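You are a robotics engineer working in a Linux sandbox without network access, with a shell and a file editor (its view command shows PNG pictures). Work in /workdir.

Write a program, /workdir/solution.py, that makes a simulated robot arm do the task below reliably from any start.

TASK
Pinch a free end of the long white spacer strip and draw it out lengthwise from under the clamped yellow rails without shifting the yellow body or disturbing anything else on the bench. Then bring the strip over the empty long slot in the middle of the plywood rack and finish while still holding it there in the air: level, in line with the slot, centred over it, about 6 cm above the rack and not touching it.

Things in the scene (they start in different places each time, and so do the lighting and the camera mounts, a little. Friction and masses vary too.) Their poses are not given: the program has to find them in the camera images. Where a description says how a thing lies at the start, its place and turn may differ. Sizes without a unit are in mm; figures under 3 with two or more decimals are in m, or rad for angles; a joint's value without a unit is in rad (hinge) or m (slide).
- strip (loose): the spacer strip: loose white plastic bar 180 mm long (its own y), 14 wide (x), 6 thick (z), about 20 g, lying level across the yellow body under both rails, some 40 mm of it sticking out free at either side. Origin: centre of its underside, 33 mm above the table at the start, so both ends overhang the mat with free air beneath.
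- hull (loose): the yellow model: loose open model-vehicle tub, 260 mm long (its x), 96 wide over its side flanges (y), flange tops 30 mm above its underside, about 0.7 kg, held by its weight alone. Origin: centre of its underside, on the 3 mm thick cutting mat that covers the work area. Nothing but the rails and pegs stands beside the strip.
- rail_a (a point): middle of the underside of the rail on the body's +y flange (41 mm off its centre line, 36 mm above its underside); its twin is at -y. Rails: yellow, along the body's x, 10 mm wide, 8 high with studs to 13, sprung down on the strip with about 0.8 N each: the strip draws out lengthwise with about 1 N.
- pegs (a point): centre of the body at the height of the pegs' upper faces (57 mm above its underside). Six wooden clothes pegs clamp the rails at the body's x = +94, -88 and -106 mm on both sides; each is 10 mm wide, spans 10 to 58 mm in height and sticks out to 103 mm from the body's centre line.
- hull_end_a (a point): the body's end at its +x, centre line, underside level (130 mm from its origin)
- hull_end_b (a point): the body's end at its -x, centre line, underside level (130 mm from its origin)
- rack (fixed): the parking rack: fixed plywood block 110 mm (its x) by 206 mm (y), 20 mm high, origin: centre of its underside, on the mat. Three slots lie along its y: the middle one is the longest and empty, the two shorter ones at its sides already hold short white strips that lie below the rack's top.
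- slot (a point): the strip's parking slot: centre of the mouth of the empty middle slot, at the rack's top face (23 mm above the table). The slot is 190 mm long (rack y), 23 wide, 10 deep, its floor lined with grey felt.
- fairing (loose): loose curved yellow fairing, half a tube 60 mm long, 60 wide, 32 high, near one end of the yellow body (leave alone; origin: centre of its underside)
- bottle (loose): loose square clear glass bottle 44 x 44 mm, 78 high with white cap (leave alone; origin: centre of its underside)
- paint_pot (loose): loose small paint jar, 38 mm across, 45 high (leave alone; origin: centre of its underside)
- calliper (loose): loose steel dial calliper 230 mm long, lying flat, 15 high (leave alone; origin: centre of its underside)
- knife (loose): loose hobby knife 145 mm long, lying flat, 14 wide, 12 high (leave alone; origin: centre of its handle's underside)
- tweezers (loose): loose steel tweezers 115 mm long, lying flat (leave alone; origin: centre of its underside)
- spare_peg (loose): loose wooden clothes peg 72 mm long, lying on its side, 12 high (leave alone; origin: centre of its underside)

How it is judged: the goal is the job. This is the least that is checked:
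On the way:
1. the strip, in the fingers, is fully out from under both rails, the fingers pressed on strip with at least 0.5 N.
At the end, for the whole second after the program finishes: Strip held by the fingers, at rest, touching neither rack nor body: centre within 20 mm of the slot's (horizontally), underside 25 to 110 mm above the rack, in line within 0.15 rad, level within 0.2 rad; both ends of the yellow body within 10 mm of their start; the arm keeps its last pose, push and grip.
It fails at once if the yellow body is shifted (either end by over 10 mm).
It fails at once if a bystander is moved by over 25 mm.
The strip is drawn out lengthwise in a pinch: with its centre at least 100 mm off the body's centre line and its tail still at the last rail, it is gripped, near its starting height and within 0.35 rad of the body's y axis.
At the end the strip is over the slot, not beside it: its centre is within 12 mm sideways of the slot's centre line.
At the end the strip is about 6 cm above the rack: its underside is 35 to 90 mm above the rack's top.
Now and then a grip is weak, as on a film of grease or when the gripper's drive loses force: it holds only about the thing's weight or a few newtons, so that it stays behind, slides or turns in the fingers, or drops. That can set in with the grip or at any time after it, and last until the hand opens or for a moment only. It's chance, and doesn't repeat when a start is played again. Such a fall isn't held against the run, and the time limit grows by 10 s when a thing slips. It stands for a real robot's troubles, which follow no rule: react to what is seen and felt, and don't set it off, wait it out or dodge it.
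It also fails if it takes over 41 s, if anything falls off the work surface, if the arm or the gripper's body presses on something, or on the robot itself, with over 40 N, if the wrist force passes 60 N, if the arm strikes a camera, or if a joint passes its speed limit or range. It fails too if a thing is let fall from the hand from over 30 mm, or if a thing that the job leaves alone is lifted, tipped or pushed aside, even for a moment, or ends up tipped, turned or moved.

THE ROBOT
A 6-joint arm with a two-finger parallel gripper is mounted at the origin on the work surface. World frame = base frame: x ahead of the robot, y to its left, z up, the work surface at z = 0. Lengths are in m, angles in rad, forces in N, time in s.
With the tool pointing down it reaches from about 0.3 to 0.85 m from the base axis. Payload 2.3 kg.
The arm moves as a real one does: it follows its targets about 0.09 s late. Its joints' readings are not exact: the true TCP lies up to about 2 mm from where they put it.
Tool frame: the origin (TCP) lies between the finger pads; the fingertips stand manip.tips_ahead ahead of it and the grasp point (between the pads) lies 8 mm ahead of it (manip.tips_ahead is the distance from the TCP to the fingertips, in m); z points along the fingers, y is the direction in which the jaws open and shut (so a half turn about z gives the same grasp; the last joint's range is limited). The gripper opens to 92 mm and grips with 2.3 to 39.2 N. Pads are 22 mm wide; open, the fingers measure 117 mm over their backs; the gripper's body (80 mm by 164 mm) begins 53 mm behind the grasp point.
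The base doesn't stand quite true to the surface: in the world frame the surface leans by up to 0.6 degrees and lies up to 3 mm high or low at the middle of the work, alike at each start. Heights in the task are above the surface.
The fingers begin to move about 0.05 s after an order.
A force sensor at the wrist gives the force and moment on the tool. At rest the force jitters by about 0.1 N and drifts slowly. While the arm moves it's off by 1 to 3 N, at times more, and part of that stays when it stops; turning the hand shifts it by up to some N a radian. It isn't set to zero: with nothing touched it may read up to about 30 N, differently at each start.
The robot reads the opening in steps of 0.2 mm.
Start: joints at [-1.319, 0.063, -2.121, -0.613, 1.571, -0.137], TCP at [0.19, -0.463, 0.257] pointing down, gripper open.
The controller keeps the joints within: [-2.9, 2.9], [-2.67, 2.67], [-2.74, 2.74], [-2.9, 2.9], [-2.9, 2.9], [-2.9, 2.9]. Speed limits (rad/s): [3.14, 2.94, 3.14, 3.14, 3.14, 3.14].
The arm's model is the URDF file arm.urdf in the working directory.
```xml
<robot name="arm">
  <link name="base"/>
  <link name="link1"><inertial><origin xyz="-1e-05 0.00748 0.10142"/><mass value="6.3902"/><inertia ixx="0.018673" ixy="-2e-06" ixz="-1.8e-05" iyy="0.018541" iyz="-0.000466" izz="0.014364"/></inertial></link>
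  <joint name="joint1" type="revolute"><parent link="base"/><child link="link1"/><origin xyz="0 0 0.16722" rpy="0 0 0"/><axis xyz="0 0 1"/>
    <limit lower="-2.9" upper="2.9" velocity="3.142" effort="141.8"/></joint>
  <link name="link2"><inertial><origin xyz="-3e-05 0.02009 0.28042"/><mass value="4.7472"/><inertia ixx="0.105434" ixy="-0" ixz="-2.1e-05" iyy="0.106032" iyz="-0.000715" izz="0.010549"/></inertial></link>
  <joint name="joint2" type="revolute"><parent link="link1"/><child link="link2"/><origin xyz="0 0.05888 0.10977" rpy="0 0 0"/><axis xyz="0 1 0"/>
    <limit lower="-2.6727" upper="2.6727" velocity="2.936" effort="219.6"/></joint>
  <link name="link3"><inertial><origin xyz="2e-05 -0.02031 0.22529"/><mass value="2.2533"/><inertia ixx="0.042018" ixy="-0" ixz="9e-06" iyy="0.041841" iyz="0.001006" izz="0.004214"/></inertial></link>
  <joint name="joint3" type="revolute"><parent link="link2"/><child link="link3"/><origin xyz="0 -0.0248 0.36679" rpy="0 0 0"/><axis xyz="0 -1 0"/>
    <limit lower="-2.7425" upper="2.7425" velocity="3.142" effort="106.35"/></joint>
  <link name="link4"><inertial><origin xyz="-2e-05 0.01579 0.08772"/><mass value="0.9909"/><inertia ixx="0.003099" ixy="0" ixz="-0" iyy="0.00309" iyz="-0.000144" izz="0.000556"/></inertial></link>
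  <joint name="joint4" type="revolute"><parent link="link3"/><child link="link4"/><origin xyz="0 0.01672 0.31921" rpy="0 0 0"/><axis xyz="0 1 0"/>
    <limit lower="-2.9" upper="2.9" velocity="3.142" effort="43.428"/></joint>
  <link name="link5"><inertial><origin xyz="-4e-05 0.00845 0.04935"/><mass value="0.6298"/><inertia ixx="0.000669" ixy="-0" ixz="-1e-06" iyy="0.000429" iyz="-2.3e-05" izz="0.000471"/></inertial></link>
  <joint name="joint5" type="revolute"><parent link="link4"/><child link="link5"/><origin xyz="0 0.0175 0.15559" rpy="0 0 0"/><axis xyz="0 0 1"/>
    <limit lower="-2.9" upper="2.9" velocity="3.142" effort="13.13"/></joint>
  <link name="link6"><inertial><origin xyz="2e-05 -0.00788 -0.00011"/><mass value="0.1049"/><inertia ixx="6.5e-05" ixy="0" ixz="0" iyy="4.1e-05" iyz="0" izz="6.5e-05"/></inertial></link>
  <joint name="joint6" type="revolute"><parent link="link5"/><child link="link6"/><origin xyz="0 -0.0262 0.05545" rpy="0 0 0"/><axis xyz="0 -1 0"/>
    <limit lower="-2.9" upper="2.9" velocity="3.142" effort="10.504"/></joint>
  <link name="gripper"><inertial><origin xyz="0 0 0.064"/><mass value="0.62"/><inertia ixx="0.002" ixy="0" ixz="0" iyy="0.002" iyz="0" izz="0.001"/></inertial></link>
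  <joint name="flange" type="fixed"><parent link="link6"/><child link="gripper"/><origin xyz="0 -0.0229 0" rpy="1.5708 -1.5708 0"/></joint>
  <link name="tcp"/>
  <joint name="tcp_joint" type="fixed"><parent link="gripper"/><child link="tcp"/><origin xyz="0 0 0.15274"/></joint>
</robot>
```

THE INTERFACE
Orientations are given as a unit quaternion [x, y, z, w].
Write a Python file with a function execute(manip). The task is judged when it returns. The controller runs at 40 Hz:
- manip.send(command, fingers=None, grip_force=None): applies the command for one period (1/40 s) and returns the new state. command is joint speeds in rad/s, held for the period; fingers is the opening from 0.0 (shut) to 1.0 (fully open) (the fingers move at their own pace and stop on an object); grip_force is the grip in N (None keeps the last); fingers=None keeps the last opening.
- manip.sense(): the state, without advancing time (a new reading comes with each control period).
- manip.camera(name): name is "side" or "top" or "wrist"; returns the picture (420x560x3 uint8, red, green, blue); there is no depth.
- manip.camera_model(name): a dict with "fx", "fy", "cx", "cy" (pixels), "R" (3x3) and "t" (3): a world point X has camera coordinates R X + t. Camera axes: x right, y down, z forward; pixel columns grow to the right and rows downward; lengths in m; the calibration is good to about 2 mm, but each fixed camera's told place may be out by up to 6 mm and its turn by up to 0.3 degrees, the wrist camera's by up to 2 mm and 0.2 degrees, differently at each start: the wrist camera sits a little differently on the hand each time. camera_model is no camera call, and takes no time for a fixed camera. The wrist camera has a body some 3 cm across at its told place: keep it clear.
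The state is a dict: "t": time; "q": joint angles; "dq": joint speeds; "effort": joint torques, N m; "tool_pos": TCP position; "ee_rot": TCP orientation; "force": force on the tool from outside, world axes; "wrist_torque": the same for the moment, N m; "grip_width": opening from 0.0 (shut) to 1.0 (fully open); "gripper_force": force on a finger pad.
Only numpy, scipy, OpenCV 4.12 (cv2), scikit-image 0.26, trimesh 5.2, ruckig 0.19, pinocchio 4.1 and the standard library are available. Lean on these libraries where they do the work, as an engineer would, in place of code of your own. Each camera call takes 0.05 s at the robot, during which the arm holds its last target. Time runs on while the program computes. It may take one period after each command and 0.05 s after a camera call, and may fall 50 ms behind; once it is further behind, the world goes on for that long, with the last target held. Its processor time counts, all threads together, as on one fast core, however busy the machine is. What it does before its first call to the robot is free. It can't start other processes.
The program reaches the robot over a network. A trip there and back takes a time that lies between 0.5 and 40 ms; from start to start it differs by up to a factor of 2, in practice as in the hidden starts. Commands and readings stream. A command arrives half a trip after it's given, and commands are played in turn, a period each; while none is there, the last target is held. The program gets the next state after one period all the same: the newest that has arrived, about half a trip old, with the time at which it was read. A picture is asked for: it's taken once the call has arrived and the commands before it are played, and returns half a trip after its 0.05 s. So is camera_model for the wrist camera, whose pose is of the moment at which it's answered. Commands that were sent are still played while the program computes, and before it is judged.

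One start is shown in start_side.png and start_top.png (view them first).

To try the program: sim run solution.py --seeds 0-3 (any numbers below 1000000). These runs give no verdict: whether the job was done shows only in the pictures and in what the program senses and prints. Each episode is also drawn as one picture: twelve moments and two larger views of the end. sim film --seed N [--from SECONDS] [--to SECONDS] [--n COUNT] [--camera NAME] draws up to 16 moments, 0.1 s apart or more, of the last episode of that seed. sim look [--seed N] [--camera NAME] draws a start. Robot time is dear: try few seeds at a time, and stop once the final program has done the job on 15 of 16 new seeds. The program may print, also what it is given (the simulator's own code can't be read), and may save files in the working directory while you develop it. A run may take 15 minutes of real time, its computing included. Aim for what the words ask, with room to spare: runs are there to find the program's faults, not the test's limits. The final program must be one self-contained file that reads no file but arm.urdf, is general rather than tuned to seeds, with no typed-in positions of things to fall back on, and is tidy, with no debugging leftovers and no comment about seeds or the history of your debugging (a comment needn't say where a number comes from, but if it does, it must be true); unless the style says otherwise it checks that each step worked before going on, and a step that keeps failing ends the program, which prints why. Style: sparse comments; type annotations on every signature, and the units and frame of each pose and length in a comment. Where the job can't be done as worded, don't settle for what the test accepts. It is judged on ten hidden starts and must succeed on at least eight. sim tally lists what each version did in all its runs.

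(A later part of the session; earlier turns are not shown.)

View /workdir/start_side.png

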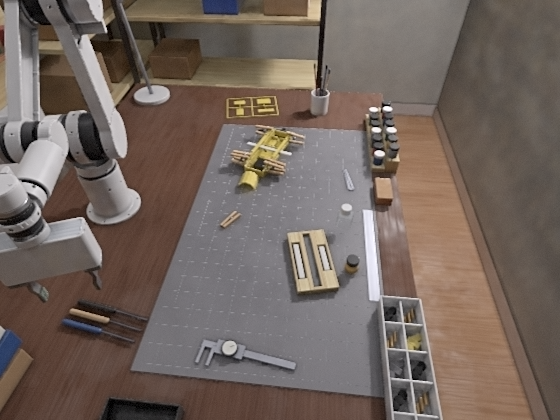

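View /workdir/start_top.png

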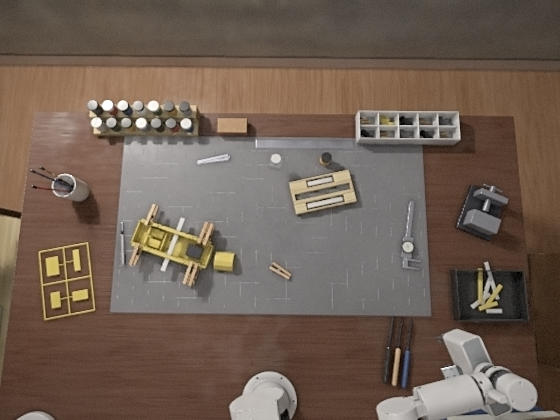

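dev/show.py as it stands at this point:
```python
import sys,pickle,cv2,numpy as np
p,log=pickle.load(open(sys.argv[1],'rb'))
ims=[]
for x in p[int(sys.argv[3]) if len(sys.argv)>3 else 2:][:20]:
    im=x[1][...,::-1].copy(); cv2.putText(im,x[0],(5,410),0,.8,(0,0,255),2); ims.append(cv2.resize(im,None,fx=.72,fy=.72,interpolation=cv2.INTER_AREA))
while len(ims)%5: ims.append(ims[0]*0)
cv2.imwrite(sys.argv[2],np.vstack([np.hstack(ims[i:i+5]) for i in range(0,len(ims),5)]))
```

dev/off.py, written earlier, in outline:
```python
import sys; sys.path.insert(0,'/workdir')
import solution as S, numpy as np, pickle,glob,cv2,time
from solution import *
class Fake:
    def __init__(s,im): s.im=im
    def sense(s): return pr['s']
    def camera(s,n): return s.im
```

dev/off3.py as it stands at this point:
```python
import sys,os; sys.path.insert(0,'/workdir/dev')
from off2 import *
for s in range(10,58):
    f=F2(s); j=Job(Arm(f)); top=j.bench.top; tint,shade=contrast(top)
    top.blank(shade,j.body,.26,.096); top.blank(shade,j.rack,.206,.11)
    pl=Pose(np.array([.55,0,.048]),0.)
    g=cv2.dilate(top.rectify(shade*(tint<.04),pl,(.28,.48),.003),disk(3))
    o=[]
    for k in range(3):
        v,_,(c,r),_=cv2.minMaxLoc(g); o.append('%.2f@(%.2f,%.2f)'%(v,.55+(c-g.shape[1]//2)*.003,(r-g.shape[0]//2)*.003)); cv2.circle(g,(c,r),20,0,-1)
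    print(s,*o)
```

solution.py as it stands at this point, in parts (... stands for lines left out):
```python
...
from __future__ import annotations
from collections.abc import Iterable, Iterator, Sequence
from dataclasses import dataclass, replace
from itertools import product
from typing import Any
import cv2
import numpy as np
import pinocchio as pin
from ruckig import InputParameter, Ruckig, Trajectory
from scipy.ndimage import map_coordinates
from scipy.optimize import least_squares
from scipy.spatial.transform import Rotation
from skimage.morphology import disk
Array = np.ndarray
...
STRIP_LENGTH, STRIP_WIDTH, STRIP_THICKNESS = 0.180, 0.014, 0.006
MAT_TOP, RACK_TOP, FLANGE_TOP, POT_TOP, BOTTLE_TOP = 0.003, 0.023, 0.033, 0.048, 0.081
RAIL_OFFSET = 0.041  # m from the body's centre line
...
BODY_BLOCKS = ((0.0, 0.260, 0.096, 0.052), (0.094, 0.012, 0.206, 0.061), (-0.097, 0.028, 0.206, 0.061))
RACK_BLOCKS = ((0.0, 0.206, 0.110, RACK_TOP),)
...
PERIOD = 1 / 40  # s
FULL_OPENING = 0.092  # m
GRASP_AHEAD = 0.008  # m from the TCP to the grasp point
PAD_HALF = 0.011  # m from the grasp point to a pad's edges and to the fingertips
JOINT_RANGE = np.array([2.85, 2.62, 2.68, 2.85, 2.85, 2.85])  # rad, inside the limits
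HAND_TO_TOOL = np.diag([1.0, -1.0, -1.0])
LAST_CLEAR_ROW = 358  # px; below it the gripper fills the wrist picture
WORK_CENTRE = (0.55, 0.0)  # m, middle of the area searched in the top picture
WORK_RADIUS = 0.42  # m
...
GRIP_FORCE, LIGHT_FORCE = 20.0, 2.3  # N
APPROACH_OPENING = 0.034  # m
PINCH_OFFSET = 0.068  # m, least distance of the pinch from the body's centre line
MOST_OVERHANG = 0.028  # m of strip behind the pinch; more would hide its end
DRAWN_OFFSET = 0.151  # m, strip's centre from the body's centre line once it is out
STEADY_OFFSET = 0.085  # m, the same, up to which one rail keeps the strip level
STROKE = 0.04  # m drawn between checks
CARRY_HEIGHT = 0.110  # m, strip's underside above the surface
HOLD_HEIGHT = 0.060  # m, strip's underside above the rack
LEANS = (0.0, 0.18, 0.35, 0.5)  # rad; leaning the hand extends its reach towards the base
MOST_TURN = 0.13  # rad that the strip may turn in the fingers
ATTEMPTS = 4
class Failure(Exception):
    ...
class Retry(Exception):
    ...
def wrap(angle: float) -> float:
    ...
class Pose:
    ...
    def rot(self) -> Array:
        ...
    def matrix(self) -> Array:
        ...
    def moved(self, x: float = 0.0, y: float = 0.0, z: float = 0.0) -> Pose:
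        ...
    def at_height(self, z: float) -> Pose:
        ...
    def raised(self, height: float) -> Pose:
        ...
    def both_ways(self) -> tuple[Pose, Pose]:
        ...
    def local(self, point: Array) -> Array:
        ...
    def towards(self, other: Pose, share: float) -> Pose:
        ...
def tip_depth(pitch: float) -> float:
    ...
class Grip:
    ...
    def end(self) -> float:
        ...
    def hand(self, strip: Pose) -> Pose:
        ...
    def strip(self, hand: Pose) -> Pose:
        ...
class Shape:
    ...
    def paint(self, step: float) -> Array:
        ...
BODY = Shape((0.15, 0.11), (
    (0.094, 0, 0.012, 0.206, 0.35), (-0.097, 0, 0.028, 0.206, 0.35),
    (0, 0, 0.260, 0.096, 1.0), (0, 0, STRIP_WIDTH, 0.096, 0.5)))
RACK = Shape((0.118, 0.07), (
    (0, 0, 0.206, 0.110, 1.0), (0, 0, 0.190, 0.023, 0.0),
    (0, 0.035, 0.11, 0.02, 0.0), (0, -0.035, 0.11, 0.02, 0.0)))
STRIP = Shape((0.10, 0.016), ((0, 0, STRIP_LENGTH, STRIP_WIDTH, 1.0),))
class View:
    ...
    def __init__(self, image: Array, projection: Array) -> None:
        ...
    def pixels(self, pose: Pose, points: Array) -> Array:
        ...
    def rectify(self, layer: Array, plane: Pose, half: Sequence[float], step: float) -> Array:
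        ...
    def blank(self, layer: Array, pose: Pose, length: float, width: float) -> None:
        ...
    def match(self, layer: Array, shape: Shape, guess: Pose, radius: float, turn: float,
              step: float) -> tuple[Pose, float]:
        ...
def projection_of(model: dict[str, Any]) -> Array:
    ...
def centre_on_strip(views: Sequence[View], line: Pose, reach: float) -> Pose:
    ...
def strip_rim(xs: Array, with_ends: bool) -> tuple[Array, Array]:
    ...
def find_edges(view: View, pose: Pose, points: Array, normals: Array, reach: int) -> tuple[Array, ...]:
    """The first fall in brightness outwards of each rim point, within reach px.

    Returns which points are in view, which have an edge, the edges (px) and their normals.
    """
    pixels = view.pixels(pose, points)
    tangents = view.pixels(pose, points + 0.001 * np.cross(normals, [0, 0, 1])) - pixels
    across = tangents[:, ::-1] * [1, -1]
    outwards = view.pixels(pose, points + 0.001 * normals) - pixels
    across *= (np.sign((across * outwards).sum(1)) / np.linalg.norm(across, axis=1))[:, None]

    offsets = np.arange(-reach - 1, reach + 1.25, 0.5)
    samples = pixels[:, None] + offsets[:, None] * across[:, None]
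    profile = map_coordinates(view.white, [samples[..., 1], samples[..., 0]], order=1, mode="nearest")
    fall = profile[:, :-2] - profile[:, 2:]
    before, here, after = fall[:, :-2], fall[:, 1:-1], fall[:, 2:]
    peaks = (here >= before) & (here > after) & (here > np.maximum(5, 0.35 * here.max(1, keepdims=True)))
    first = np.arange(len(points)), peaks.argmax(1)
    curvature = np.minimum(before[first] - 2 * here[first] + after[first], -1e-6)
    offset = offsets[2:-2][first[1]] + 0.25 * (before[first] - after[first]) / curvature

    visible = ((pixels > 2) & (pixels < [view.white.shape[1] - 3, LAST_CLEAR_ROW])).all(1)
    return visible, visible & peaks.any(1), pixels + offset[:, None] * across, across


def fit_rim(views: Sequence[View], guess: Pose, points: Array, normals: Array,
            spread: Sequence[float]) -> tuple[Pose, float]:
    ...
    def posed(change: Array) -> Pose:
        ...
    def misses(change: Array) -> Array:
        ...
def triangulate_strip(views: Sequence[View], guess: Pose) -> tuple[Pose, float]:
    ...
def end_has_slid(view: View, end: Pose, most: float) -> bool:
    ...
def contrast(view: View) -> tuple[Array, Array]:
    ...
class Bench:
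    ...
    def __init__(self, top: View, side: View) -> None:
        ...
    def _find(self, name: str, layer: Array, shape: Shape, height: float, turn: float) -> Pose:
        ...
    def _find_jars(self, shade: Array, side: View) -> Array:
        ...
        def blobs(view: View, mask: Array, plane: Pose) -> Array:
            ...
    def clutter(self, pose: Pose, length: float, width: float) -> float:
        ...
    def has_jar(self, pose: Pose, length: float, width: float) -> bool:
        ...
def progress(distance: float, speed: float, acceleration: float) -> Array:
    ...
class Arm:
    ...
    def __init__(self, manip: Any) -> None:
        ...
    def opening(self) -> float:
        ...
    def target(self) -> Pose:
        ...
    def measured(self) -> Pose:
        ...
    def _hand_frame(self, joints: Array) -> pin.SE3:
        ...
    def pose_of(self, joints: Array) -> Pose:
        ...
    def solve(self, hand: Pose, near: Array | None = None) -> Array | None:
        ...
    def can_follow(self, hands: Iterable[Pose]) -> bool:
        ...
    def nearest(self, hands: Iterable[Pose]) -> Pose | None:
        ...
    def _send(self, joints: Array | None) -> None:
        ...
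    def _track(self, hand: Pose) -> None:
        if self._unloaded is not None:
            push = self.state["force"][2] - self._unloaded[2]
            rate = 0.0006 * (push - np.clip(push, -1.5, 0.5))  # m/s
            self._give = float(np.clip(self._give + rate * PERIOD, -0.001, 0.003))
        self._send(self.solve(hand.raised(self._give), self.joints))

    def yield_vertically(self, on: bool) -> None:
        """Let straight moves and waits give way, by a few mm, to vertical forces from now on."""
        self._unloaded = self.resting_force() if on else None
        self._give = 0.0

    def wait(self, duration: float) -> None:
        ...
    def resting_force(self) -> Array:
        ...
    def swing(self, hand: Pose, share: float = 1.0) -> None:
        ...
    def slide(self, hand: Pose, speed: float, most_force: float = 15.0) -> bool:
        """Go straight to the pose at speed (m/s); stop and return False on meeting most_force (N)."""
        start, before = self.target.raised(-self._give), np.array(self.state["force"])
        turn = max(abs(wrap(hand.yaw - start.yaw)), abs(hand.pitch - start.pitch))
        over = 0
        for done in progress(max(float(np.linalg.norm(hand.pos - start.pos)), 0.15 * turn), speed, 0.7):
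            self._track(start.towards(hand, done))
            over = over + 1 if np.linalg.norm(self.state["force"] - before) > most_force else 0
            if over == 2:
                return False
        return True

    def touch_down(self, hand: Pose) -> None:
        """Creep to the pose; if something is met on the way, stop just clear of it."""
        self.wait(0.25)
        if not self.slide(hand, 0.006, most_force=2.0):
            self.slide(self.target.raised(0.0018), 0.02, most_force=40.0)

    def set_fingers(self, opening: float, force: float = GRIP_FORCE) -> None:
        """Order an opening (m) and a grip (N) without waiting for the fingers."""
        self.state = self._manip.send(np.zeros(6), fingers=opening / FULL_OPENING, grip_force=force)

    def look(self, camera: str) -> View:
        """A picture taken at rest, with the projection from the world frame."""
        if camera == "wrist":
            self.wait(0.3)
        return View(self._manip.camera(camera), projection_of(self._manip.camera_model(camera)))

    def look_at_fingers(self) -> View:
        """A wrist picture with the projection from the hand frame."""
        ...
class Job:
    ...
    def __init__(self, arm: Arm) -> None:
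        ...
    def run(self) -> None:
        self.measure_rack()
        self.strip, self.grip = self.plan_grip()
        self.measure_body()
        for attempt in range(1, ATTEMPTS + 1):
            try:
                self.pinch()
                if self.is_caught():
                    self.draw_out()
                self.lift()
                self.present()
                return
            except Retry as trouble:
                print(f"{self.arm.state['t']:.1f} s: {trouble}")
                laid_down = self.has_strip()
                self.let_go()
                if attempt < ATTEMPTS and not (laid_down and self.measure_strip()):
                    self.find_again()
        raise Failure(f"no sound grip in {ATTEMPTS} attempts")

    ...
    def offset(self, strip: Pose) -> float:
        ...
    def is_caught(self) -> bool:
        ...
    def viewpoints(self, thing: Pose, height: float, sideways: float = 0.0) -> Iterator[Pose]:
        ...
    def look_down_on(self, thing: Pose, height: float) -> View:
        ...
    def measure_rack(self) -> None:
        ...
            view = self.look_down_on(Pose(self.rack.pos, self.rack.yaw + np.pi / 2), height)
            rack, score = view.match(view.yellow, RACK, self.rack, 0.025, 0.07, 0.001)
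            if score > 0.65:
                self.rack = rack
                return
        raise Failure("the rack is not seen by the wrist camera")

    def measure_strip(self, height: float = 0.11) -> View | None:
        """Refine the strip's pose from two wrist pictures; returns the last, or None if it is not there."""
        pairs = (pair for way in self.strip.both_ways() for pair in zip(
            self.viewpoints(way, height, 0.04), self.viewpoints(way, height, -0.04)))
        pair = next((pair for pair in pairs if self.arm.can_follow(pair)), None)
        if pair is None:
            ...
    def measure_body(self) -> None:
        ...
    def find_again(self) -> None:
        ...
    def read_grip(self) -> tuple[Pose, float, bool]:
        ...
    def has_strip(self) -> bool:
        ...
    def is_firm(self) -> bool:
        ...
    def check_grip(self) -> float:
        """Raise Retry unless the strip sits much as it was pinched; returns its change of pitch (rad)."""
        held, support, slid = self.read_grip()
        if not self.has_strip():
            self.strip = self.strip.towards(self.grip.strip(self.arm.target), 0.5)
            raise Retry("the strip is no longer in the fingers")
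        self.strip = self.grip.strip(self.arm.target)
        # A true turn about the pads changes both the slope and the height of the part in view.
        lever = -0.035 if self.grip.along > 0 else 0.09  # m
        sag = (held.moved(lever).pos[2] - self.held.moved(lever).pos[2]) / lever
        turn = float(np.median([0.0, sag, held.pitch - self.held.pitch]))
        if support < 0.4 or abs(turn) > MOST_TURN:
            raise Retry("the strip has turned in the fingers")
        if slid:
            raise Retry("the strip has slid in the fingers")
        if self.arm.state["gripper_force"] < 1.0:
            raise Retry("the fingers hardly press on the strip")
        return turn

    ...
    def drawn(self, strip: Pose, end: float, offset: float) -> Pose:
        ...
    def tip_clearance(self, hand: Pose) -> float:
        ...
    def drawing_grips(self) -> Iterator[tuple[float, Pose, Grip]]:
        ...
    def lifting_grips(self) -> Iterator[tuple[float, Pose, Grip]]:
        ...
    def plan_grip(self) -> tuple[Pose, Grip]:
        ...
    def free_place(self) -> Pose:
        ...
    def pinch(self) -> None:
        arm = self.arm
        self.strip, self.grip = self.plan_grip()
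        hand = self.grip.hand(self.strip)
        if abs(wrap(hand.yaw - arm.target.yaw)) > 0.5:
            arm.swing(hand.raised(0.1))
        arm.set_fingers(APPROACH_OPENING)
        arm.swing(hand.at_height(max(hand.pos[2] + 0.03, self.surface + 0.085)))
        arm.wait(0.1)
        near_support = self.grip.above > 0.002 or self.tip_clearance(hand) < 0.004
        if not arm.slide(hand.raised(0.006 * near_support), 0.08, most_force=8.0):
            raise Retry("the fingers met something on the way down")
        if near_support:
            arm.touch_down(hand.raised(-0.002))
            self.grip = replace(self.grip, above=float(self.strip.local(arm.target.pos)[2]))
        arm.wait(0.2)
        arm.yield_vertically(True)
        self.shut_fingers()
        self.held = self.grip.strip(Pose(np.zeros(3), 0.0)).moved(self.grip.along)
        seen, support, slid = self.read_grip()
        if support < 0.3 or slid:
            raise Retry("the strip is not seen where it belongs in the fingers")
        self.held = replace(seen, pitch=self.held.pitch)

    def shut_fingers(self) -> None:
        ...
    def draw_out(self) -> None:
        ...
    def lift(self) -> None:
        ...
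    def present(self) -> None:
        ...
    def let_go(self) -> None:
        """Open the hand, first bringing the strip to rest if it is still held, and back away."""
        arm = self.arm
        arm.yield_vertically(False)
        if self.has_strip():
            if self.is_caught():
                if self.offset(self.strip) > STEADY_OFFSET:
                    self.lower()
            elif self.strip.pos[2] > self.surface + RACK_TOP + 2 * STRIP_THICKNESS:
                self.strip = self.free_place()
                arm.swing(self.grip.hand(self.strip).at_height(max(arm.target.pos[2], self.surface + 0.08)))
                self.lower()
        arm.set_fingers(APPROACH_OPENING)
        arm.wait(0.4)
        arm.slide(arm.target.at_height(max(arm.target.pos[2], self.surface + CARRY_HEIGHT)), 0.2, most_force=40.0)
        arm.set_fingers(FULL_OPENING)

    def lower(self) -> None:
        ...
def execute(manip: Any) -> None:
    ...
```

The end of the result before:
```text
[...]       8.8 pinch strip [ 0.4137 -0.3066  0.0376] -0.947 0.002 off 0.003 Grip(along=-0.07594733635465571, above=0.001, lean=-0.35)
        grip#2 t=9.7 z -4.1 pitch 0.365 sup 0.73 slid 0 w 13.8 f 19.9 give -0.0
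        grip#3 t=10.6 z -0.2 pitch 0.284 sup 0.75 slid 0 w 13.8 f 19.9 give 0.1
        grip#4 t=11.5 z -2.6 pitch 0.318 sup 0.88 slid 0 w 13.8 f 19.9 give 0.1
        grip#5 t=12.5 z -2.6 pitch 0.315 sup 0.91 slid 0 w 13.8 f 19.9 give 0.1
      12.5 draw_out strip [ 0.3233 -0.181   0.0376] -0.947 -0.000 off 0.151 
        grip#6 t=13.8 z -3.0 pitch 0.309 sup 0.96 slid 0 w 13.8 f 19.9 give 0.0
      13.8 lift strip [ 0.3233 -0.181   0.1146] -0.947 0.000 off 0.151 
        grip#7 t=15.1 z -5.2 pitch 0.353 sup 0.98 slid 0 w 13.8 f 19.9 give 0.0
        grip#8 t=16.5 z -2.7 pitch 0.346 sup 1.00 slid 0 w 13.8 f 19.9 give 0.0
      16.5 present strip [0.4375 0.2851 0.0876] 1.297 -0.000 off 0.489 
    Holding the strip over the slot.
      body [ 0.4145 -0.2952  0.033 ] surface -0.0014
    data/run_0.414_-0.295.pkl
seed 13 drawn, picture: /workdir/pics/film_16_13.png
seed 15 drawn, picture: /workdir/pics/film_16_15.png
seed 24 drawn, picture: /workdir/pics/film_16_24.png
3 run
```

```bash
cd /workdir; python3 dev/show.py data/run_0.414_-0.295.pkl m0.png 2; python3 - <<'E'
import pickle,numpy as np
for f,a,b in (('0.537_-0.073',24.2,28),('0.555_0.262',20.6,23.1)):
  p,log=pickle.load(open(f'/workdir/data/run_{f}.pkl','rb')); F=np.median([s['force'] for _,s in log],0)
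  for t,s in log[::2]:
    if a<s['t']<b: print(t,'%.2f'%s['t'],(s['force']-F).round(1),(1e3*s['tool_pos']).round(1),round(s['grip_width']*92,1),round(s['gripper_force'],1))
E
```

View /workdir/m0.png

View /workdir/pics/film_16_13.png

```text
pinch 24.21 [-0.6  0.1 -0.2] [406.6 167.2  83.4] 33.9 0.0
pinch 24.26 [ 0.8  0.7 -0.2] [406.1 167.1  78.3] 33.9 0.0
pinch 24.31 [0.8 1.  0.1] [405.8 167.   73.6] 33.9 0.0
pinch 24.36 [0.9 0.6 0.1] [405.5 166.9  69.3] 33.9 0.0
pinch 24.41 [-0.1  0.1  0.4] [405.3 166.8  65.2] 33.9 0.0
pinch 24.46 [0.1 0.8 0.1] [404.9 166.8  61.1] 33.9 0.0
pinch 24.51 [-0.1 -1.1  0.3] [404.6 166.7  57.1] 33.9 0.0
pinch 24.56 [-0.3 -0.4  0.2] [404.6 166.7  53.1] 33.9 0.0
pinch 24.61 [-1.2  0.  -1.2] [404.6 166.7  49.1] 33.9 0.0
pinch 24.66 [ 0.3 -0.3  0.3] [404.7 166.7  45.1] 33.9 0.0
pinch 24.71 [-0.2 -0.8 -0.1] [404.7 166.7  41.1] 33.9 0.0
pinch 24.76 [-0.2 -1.   0.2] [404.7 166.7  37.1] 33.9 0.0
pinch 24.81 [ 0.3 -0.5  0.4] [404.5 166.6  33.2] 33.9 0.0
pinch 24.86 [-0.4 -0.   0.8] [404.1 166.5  29.9] 33.9 0.0
pinch 24.91 [-0.1  0.1 -0.1] [403.7 166.5  27.7] 33.9 0.0
pinch 24.96 [ 0.   0.5 -0.2] [403.7 166.5  27.2] 33.9 0.0
pinch 25.01 [-0.3  0.6 -0.2] [404.1 166.6  27.9] 33.9 0.0
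pinch 25.06 [-0.   0.4 -0.1] [404.8 166.7  28.9] 33.9 0.0
pinch 25.11 [0.2 0.1 0.2] [405.3 166.8  29.8] 33.9 0.0
pinch 25.16 [-0.2 -0.   0.3] [405.5 166.8  30.3] 33.9 0.0
pinch 25.21 [ 0.  -0.1 -0.1] [405.6 166.8  30.3] 33.9 0.0
pinch 25.26 [-0.   0.  -0.4] [405.6 166.8  30.3] 33.9 0.0
pinch 25.31 [ 0.1 -0.1 -0. ] [405.6 166.8  30.2] 33.9 0.0
pinch 25.36 [ 0.   0.  -0.2] [405.5 166.8  29.9] 33.9 0.0
pinch 25.41 [-0.2 -0.1 -0. ] [405.2 166.7  29.3] 33.9 0.0
pinch 25.46 [ 0.3 -0.4 -0.1] [405.  166.7  28.6] 33.9 0.0
pinch 25.51 [ 0.  -0.7  0.1] [404.9 166.6  28.1] 33.9 0.0
pinch 25.56 [-0.3 -0.4 -0.3] [404.9 166.6  27.6] 33.9 0.0
pinch 25.61 [ 0.1 -0.4 -0.3] [404.9 166.6  27.2] 33.9 0.0
pinch 25.66 [ 0.1 -0.4  0.1] [404.9 166.6  26.9] 33.9 0.0
pinch 25.71 [ 0.1 -0.2 -0.1] [404.9 166.6  26.6] 33.9 0.0
pinch 25.76 [ 0.1 -0.2  0.4] [404.9 166.6  26.4] 33.9 0.0
pinch 25.81 [ 0.1 -0.4  0.5] [404.9 166.6  26.1] 33.9 0.0
pinch 25.86 [ 0.1 -0.   0.3] [404.9 166.6  25.8] 33.9 0.0
pinch 25.91 [-0.1 -0.2 -0.2] [404.9 166.6  25.5] 33.9 0.0
pinch 25.96 [-0.2  0.1  0.3] [404.9 166.6  25.2] 33.9 0.0
pinch 26.01 [0.2 0.  0. ] [404.9 166.6  24.9] 33.9 0.0
pinch 26.06 [-0.4  0.  -0. ] [404.9 166.6  24.6] 33.9 0.0
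pinch 26.11 [-0.2 -0.3  0.1] [404.9 166.6  24.3] 33.9 0.0
pinch 26.16 [ 0.1  0.4 -0.1] [404.9 166.6  24. ] 33.9 0.0
pinch 26.21 [ 0.1 -0.1  0.1] [404.9 166.6  23.7] 33.9 0.0
pinch 26.26 [-0.1  0.1  0.1] [404.9 166.6  23.4] 33.9 0.0
pinch 26.31 [0.2 0.1 0.3] [404.9 166.6  23.1] 33.9 0.0
pinch 26.36 [-0.3 -0.   0.4] [404.9 166.6  22.8] 33.9 0.0
pinch 26.41 [-0.1  0.4  0.2] [404.9 166.6  22.5] 33.9 0.0
pinch 26.46 [-0.   0.1  0.4] [404.9 166.6  22.2] 33.9 0.0
pinch 26.51 [0.3 0.1 0.3] [404.9 166.6  21.9] 33.9 0.0
pinch 26.56 [0.5 0.  0.3] [404.9 166.6  21.6] 33.9 0.0
pinch 26.61 [-5.8 -1.2  8.5] [405.  166.6  21.5] 33.9 4.3
pinch 26.66 [-8.7 -1.9 11.5] [405.  166.6  21.4] 33.9 5.8
pinch 26.71 [-8.2 -2.2 11.2] [405.  166.6  21.4] 33.9 5.6
pinch 26.76 [-8.4 -2.  11.3] [405.  166.6  21.4] 33.9 5.5
pinch 26.81 [-8.5 -2.2 10.9] [405.  166.6  21.4] 33.9 5.5
pinch 26.86 [-8.9 -2.2 11. ] [405.  166.6  21.4] 33.9 5.5
pinch 26.91 [-8.6 -2.2 11.2] [405.  166.6  21.4] 33.9 5.5
pinch 26.96 [ 2.  -1.6  2.6] [405.2 166.5  21.5] 32.9 1.0
pinch 27.01 [ 0.2 -0.2  0.8] [405.3 166.5  21.5] 28.6 0.3
pinch 27.06 [ 1.2 -1.   2.3] [405.4 166.6  21.5] 23.0 1.0
pinch 27.11 [ 1.6 -0.9  3.3] [405.6 166.6  21.4] 16.6 1.4
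pinch 27.16 [-3.8 -3.1 11.3] [405.8 166.6  21.4] 13.6 22.6
pinch 27.21 [-9.5 -4.9 19. ] [405.8 166.6  21.4] 13.6 25.4
pinch 27.26 [-10.9  -5.3  20.6] [405.8 166.6  21.4] 13.6 26.0
pinch 27.31 [-10.2  -4.9  19. ] [405.8 166.6  21.4] 13.6 25.7
pinch 27.36 [-0.8 -0.5  4.2] [405.8 166.8  21.4] 14.0 10.6
pinch 27.41 [-0.   0.3  4.2] [405.8 166.8  21.4] 14.0 3.6
pinch 27.46 [0.  0.4 4.3] [405.8 166.8  21.4] 14.0 2.4
pinch 27.51 [-20.1   2.   25. ] [405.3 167.4  21.3] 16.8 12.4
pinch 27.56 [-40.7   5.5  53.1] [404.  168.3  21.2] 20.5 26.6
pinch 20.61 [ 0.4 -0.2  0.5] [564.4   9.4  31.7] 33.9 0.0
pinch 20.66 [-0.1 -0.4  0.5] [564.5   9.4  31.6] 33.9 0.0
pinch 20.71 [-0.4 -0.2  0.2] [564.5   9.4  31.1] 33.9 0.0
pinch 20.76 [ 0.1 -0.3  0.1] [564.3   9.4  30.5] 33.9 0.0
pinch 20.81 [0.3 0.2 0.7] [564.2   9.4  29.9] 33.9 0.0
pinch 20.86 [0.  0.2 0.3] [564.    9.4  29.3] 33.9 0.0
pinch 20.91 [ 0.4 -0.2  0.1] [563.9   9.5  28.8] 33.9 0.0
pinch 20.96 [ 0.1 -0.1  0.1] [563.9   9.5  28.5] 33.9 0.0
pinch 21.01 [0.1 0.1 0.1] [563.9   9.5  28.2] 33.9 0.0
pinch 21.06 [ 0.4 -0.2  0.1] [563.9   9.5  27.9] 33.9 0.0
pinch 21.11 [ 0.1 -0.4 -0.4] [563.9   9.5  27.6] 33.9 0.0
pinch 21.16 [-0.4 -0.6  0.3] [563.9   9.5  27.3] 33.9 0.0
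pinch 21.21 [ 0.2 -0.3  0.2] [563.9   9.5  27. ] 33.9 0.0
pinch 21.26 [-0.2 -0.   0.3] [563.9   9.5  26.7] 33.9 0.0
pinch 21.31 [-0.1 -0.   0.1] [563.9   9.5  26.4] 33.9 0.0
pinch 21.36 [-0.  -0.   0.1] [563.9   9.5  26.1] 33.9 0.0
pinch 21.41 [ 0.3 -0.1  0. ] [563.9   9.5  25.8] 33.9 0.0
pinch 21.46 [ 0.1 -0.1  0.1] [563.9   9.5  25.5] 33.9 0.0
pinch 21.51 [ 0.  -0.   0.3] [563.9   9.5  25.2] 33.9 0.0
pinch 21.56 [0.3 0.1 0.2] [563.9   9.5  24.9] 33.9 0.0
pinch 21.61 [ 0.  -0.1  0.4] [563.9   9.5  24.6] 33.9 0.0
pinch 21.66 [ 0.1 -0.1  0.1] [563.9   9.5  24.3] 33.9 0.0
pinch 21.71 [-0.1 -0.3  0.2] [563.9   9.5  24. ] 33.9 0.0
pinch 21.76 [-0.2 -0.   0.2] [563.9   9.5  23.7] 33.9 0.0
pinch 21.81 [-4.   0.5  5.3] [563.9   9.5  23.5] 33.9 2.5
pinch 21.86 [-11.    1.1  12.2] [564.    9.4  23.4] 33.9 6.2
pinch 21.91 [-12.9   0.6  14. ] [564.    9.4  23.4] 33.9 6.9
pinch 21.96 [-12.5   0.5  13. ] [564.    9.4  23.4] 33.9 6.6
pinch 22.01 [-0.1 -0.2  0.5] [564.1   9.4  23.5] 33.9 0.2
pinch 22.06 [0.2 0.1 0. ] [564.2   9.4  23.8] 33.9 0.0
pinch 22.11 [ 0.2 -0.4 -0.1] [564.2   9.4  24.1] 33.9 0.0
pinch 22.16 [-0.  -0.3  0. ] [564.3   9.4  24.5] 33.9 0.0
pinch 22.21 [-0.  -0.5  0.2] [564.3   9.4  24.7] 33.9 0.0
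pinch 22.26 [ 0.1 -0.3  0.1] [564.3   9.4  24.8] 33.9 0.0
pinch 22.31 [-0.1 -0.1  0.4] [564.3   9.4  24.7] 33.9 0.0
pinch 22.36 [ 0.1 -0.2  0.2] [564.2   9.5  24.7] 33.9 0.0
pinch 22.41 [ 0.2 -0.2  0.3] [564.2   9.5  24.7] 33.9 0.0
pinch 22.46 [ 0.1 -0.1  0.2] [564.2   9.5  24.6] 33.1 0.0
pinch 22.51 [ 0.1 -0.   0.2] [564.2   9.5  24.7] 28.6 0.0
pinch 22.56 [ 0.1 -0.2  0.3] [564.2   9.5  24.7] 23.0 0.0
pinch 22.61 [ 0.3 -0.1 -0.1] [564.2   9.5  24.8] 16.6 0.0
pinch 22.66 [ 0.  -0.1 -0.2] [564.2   9.5  24.8] 13.6 20.0
pinch 22.71 [-0.1 -0.2 -0. ] [564.2   9.5  24.8] 13.6 20.0
pinch 22.76 [ 0.2  0.1 -0.3] [564.2   9.5  24.8] 13.6 20.0
pinch 22.81 [-0.1  0.1 -0. ] [564.2   9.5  24.8] 13.6 20.0
pinch 22.86 [-0.1 -0.1  0. ] [564.2   9.5  24.8] 13.6 20.0
pinch 22.91 [ 0.1 -0.   0.1] [564.2   9.5  24.8] 13.6 20.0
pinch 22.96 [ 0.2 -0.2  1. ] [564.2   9.5  24.8] 13.6 20.0
pinch 23.01 [0.2 0.  0.6] [564.1   9.5  24.8] 13.6 20.0
```

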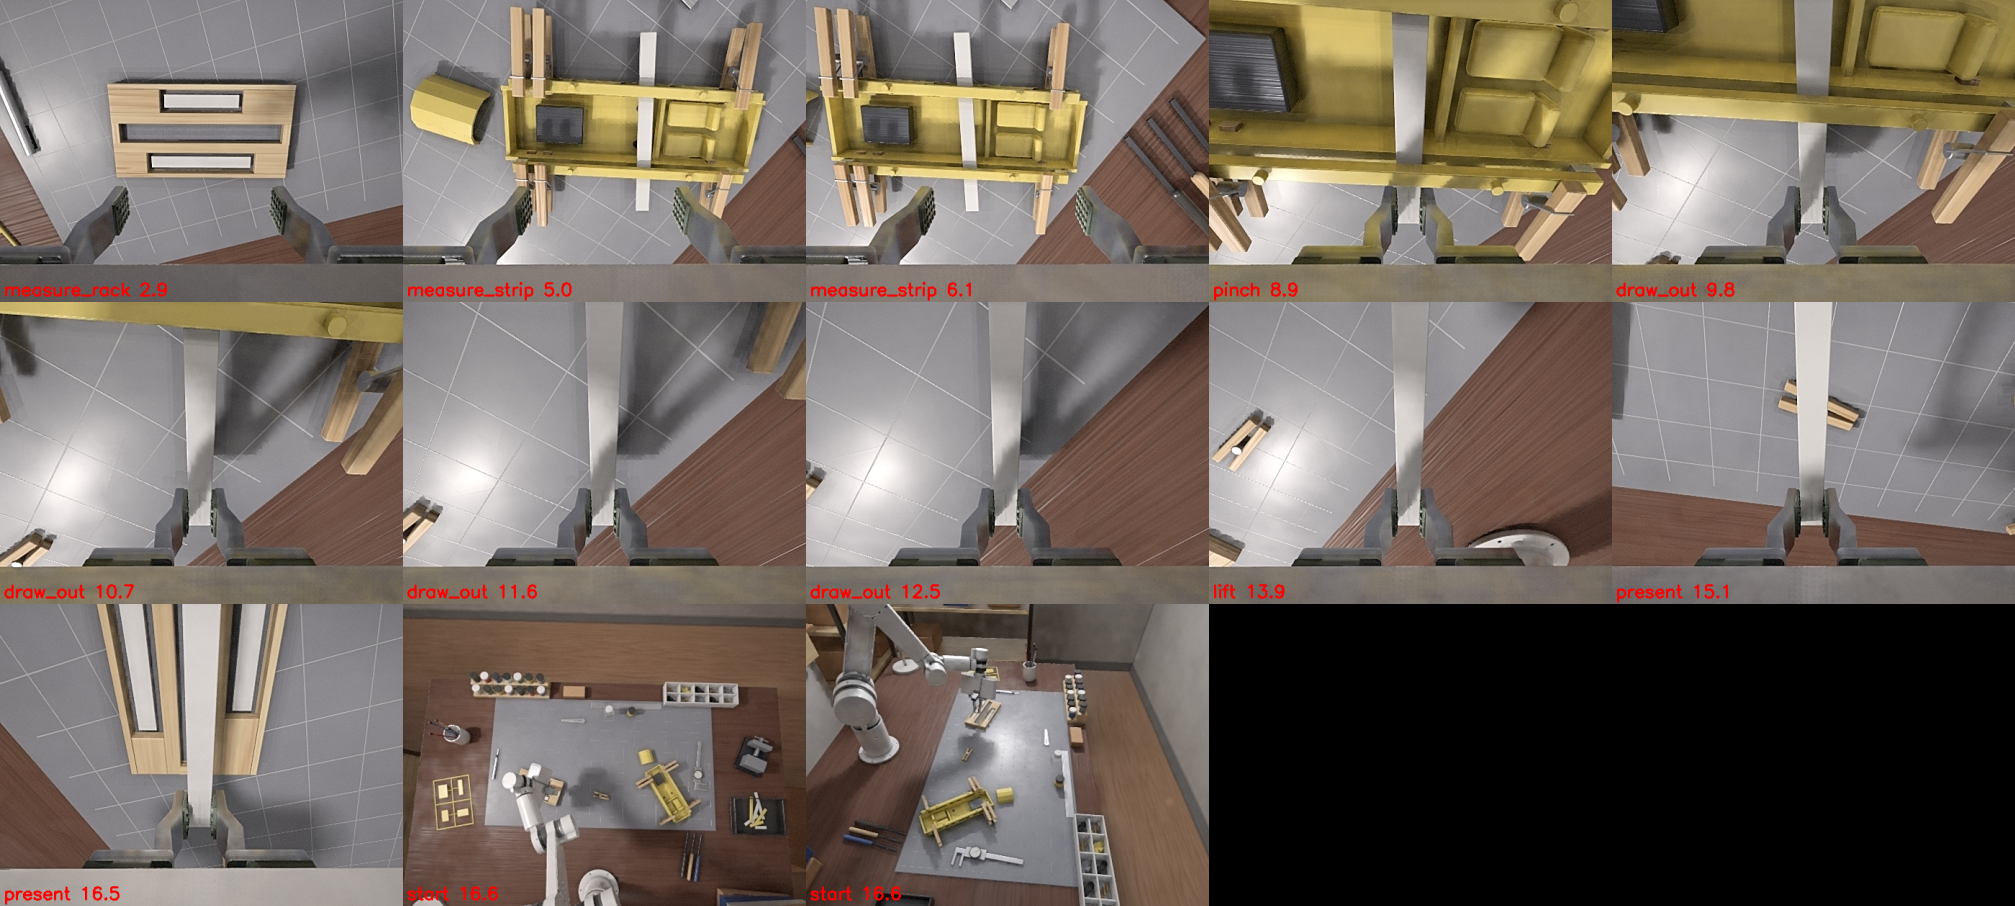

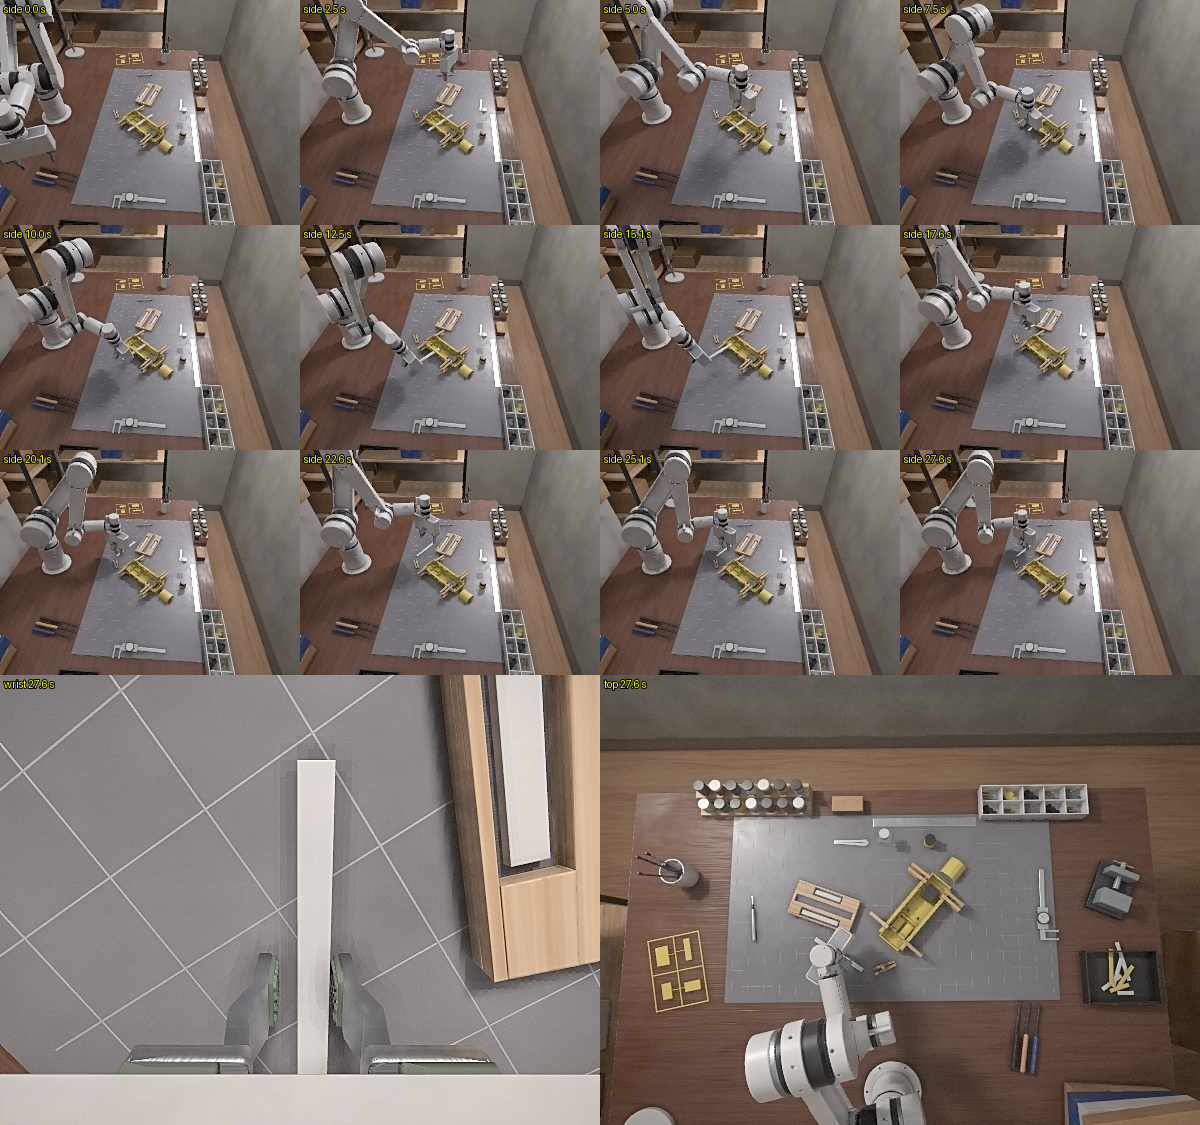

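```bash
cd /workdir; cp solution.py dev/prev.py; python3 - <<'E'
s=open('solution.py').read()
def rep(a,b):
    global s
    assert s.count(a)==1,(s.count(a),a); s=s.replace(a,b)
a=s.index('    def touch_down('); b=s.index('    def set_fingers(')
s=s[:a]+'''    def touch_down(self, hand: Pose) -> None:
        """Creep down to the pose, or to whatever is met first, and stop just clear of it."""
        self.wait(0.2)
        free = self.resting_force()
        self.slide(hand.raised(-0.002), 0.006, most_force=2.0)
        for rise in (0.0018, 0.001, 0.001):
            self.slide(self.target.raised(rise), 0.02, most_force=np.inf)
            self.wait(0.15)
            if np.linalg.norm(self.resting_force() - free) < 2.0:
                return
        raise Retry("the fingertips stay pressed against something")

'''+s[b:]
rep("rate = 0.0006 * (push - np.clip(push, -1.5, 0.5))  # m/s","rate = 0.0006 * (push - np.clip(push, -1.5, 0.5))  # m/s")
rep("rate * PERIOD, -0.001, 0.003)","rate * PERIOD, 0.0, 0.003)")
rep("give way, by a few mm, to vertical forces from now on","give way upwards, by a few mm, to new forces")
rep("speed, 0.7):","speed, 0.45):")
rep("0.2, most_force=40.0)","0.2, most_force=np.inf)")
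rep('''            self.grip = replace(self.grip, above=float(self.strip.local(arm.target.pos)[2]))
        arm.wait(0.2)
''','''            self.grip = replace(self.grip, above=float(self.strip.local(arm.target.pos)[2]))
        else:
            arm.wait(0.2)
''')
rep('''"""The first fall in brightness outwards of each rim point, within reach px.''','''"""The first step in brightness, going outwards, within reach px of each rim point.''')
rep('''    fall = profile[:, :-2] - profile[:, 2:]
    before, here, after = fall[:, :-2], fall[:, 1:-1], fall[:, 2:]''','''    slope = abs(profile[:, :-2] - profile[:, 2:])
    before, here, after = slope[:, :-2], slope[:, 1:-1], slope[:, 2:]''')
rep("if support < 0.4 or abs(turn) > MOST_TURN:","if not self.is_caught() and (support < 0.25 or abs(turn) > MOST_TURN):")
rep('''        if support < 0.3 or slid:
''','''        if slid:
''')
rep("seen, support, slid = self.read_grip()","seen, _, slid = self.read_grip()")
open('solution.py','w').write(s)
E
cat > dev/off5.py <<'E'
import sys; sys.path.insert(0,'/workdir/dev')
from off import *
import prev as Pv
arm=Arm(Fake(None))
cfg={'0.414_-0.295':(-.076,.35),'0.513_-0.274':(-.0687,0),'0.537_-0.073':(-.0715,0),'0.555_0.262':(-.0656,0),'0.557_-0.126':(-.0753,.35)}
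for k,(al,pi) in cfg.items():
    p,log=pickle.load(open(f'data/run_{k}.pkl','rb')); print(k)
    V=[(View(x[1],projection_of(x[2])),x[3]) for x in p if x[0].startswith('measure_strip')]
    for i in range(0,len(V)-1,2):
        h=[arm.pose_of(s['q']) for _,s in V[i:i+2]]; g=h[0].towards(h[1],.5).moved(.015,0,-.11); g=Pose(g.pos,g.yaw)
        print('  ',*['%s %.3f sup %.2f |'%(r[0].pos,r[0].pitch,r[1]) for r in (M.triangulate_strip([v for v,_ in V[i:i+2]],g) for M in (Pv,S))])
    for x in p:
        if x[0].split()[0] in('pinch','draw_out','carry','lift','present') and x[3]['grip_width']>.1:
            o=''
            for M in (Pv,S):
                j=M.Job.__new__(M.Job); j.arm=arm; j.grip=Grip(al,.001,0.); j.held=Pose(np.array([0,.001,-.003]),0.,pi); arm.look_at_fingers=lambda:View(x[1],arm._hand_projection)
                h,sup,sl=j.read_grip(); o+=' z %5.1f p %6.3f sup %.2f %d |'%(h.pos[2]*1e3,h.pitch-pi,sup,sl)
            print('     %-14s'%x[0],o)
E
python3 dev/off5.py
```

```text
0.414_-0.295
   [ 0.4137 -0.3066  0.0375] 0.002 sup 0.88 | [ 0.4137 -0.3066  0.0375] 0.002 sup 0.88 |
     pinch 8.9       z   0.3 p -0.080 sup 0.74 0 | z  -1.0 p -0.061 sup 0.79 0 |
     draw_out 9.8    z  -4.8 p  0.016 sup 0.74 0 | z  -4.5 p  0.013 sup 0.77 0 |
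     draw_out 10.7   z  -2.5 p -0.039 sup 0.74 0 | z  -2.2 p -0.040 sup 0.83 0 |
     draw_out 11.6   z  -2.8 p -0.033 sup 0.89 0 | z  -2.8 p -0.032 sup 0.90 0 |
     draw_out 12.5   z  -2.7 p -0.039 sup 0.88 0 | z  -2.4 p -0.042 sup 0.92 0 |
     lift 13.9       z  -3.7 p -0.035 sup 0.97 0 | z  -3.7 p -0.036 sup 0.93 0 |
     present 15.1    z  -5.4 p  0.001 sup 0.97 0 | z  -5.5 p  0.003 sup 0.94 0 |
     present 16.5    z  -3.2 p -0.004 sup 1.00 0 | z  -3.2 p -0.004 sup 1.00 0 |
0.513_-0.274
   [ 0.5141 -0.2818  0.0379] 0.003 sup 0.91 | [ 0.5141 -0.2818  0.0379] 0.003 sup 0.91 |
   [ 0.5169 -0.2241  0.0505] 0.005 sup 1.00 | [ 0.5169 -0.2241  0.0505] 0.005 sup 1.00 |
   [ 0.5186 -0.2247  0.0507] -0.009 sup 0.99 | [ 0.5186 -0.2247  0.0507] -0.009 sup 0.98 |
   [ 0.519  -0.2255  0.0506] -0.009 sup 0.99 | [ 0.519  -0.2255  0.0506] -0.009 sup 0.99 |
     pinch 9.1       z  -4.7 p  0.016 sup 0.80 0 | z  -4.7 p  0.016 sup 0.81 0 |
     draw_out 10.0   z  -3.6 p  0.006 sup 0.88 0 | z  -3.6 p  0.006 sup 0.88 0 |
     draw_out 10.9   z  -4.1 p  0.012 sup 0.89 0 | z  -4.2 p  0.014 sup 0.89 0 |
     draw_out 11.8   z  -4.0 p  0.010 sup 1.00 0 | z  -4.0 p  0.010 sup 1.00 0 |
     draw_out 12.7   z  -3.8 p  0.004 sup 1.00 0 | z  -3.8 p  0.004 sup 1.00 0 |
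     carry 14.1      z  -5.8 p  0.017 sup 1.00 0 | z  -5.8 p  0.017 sup 1.00 0 |
     pinch 26.1      z  -2.4 p -0.026 sup 1.00 0 | z  -2.4 p -0.026 sup 1.00 0 |
     pinch 33.7      z  -2.2 p -0.033 sup 1.00 0 | z  -2.2 p -0.033 sup 1.00 0 |
0.537_-0.073
   [ 0.5235 -0.0603  0.04  ] 0.004 sup 0.89 | [ 0.5235 -0.0603  0.04  ] 0.004 sup 0.89 |
   [0.4043 0.1666 0.0097] 0.009 sup 1.00 | [0.4043 0.1666 0.0097] 0.009 sup 1.00 |
     pinch 8.3       z  -3.7 p  0.013 sup 0.77 0 | z  -3.7 p  0.013 sup 0.77 0 |
     draw_out 11.1   z  -3.5 p -0.345 sup 0.90 0 | z  -3.4 p -0.348 sup 0.92 0 |
     draw_out 12.0   z  -2.4 p -0.362 sup 0.89 0 | z  -2.3 p -0.365 sup 0.90 0 |
     draw_out 12.9   z  -2.9 p -0.353 sup 1.00 0 | z  -2.7 p -0.355 sup 1.00 0 |
     draw_out 13.8   z  -3.1 p -0.358 sup 1.00 0 | z  -2.5 p -0.365 sup 0.99 0 |
     lift 15.2       z  -4.2 p -0.352 sup 1.00 0 | z  -3.9 p -0.356 sup 1.00 0 |
     present 17.1    z  -4.4 p -0.360 sup 1.00 0 | z  -4.4 p -0.360 sup 1.00 0 |
0.555_0.262
   [0.5404 0.2662 0.0411] -0.001 sup 0.88 | [0.5404 0.2662 0.0411] -0.001 sup 0.88 |
   [0.5632 0.0095 0.0112] -0.001 sup 1.00 | [0.5632 0.0095 0.0112] -0.001 sup 1.00 |
     pinch 7.4       z  -3.4 p -0.005 sup 0.79 0 | z  -3.4 p -0.005 sup 0.79 0 |
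     draw_out 8.2    z  -2.7 p -0.012 sup 0.89 0 | z  -2.7 p -0.012 sup 0.89 0 |
     draw_out 9.1    z  -3.0 p -0.006 sup 0.90 0 | z  -3.2 p -0.004 sup 0.91 0 |
     draw_out 10.0   z  -3.2 p -0.007 sup 1.00 0 | z  -3.2 p -0.007 sup 1.00 0 |
     draw_out 10.9   z  -3.2 p -0.011 sup 1.00 0 | z  -3.2 p -0.011 sup 1.00 0 |
     lift 12.3       z  -3.7 p -0.018 sup 1.00 0 | z  -4.1 p -0.012 sup 1.00 0 |
     pinch 23.1      z  -7.2 p  0.007 sup 0.79 0 | z  -7.1 p  0.001 sup 0.81 0 |
     lift 24.6       z  -6.9 p -0.012 sup 0.78 0 | z  -6.8 p -0.019 sup 0.78 0 |
     present 25.4    z  -7.3 p -0.005 sup 0.76 0 | z  -9.1 p  0.021 sup 0.77 0 |
     present 26.4    z  -8.5 p  0.015 sup 0.79 0 | z  -8.8 p  0.018 sup 0.79 0 |
0.557_-0.126
   [ 0.5635 -0.1128  0.0392] 0.006 sup 0.89 | [ 0.5635 -0.1128  0.0392] 0.006 sup 0.89 |
     pinch 8.4       z  -1.3 p -0.010 sup 0.80 0 | z  -1.0 p -0.012 sup 0.80 0 |
     draw_out 9.3    z  -2.6 p  0.011 sup 0.90 0 | z  -2.6 p  0.011 sup 0.90 0 |
     draw_out 10.2   z  -2.6 p  0.013 sup 0.92 0 | z  -2.6 p  0.013 sup 0.92 0 |
     draw_out 11.1   z  -2.7 p  0.013 sup 1.00 0 | z  -2.7 p  0.013 sup 1.00 0 |
     draw_out 12.0   z  -2.6 p  0.013 sup 1.00 0 | z  -2.6 p  0.013 sup 1.00 0 |
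     carry 13.3      z  -2.2 p  0.003 sup 1.00 0 | z  -2.2 p  0.003 sup 1.00 0 |
     carry 14.9      z  -1.5 p -0.006 sup 1.00 0 | z  -1.5 p -0.006 sup 1.00 0 |
     carry 15.9      z  -1.0 p -0.003 sup 1.00 0 | z  -1.0 p -0.003 sup 1.00 0 |
     carry 16.9      z  -0.8 p -0.002 sup 1.00 0 | z  -0.8 p -0.002 sup 1.00 0 |
```

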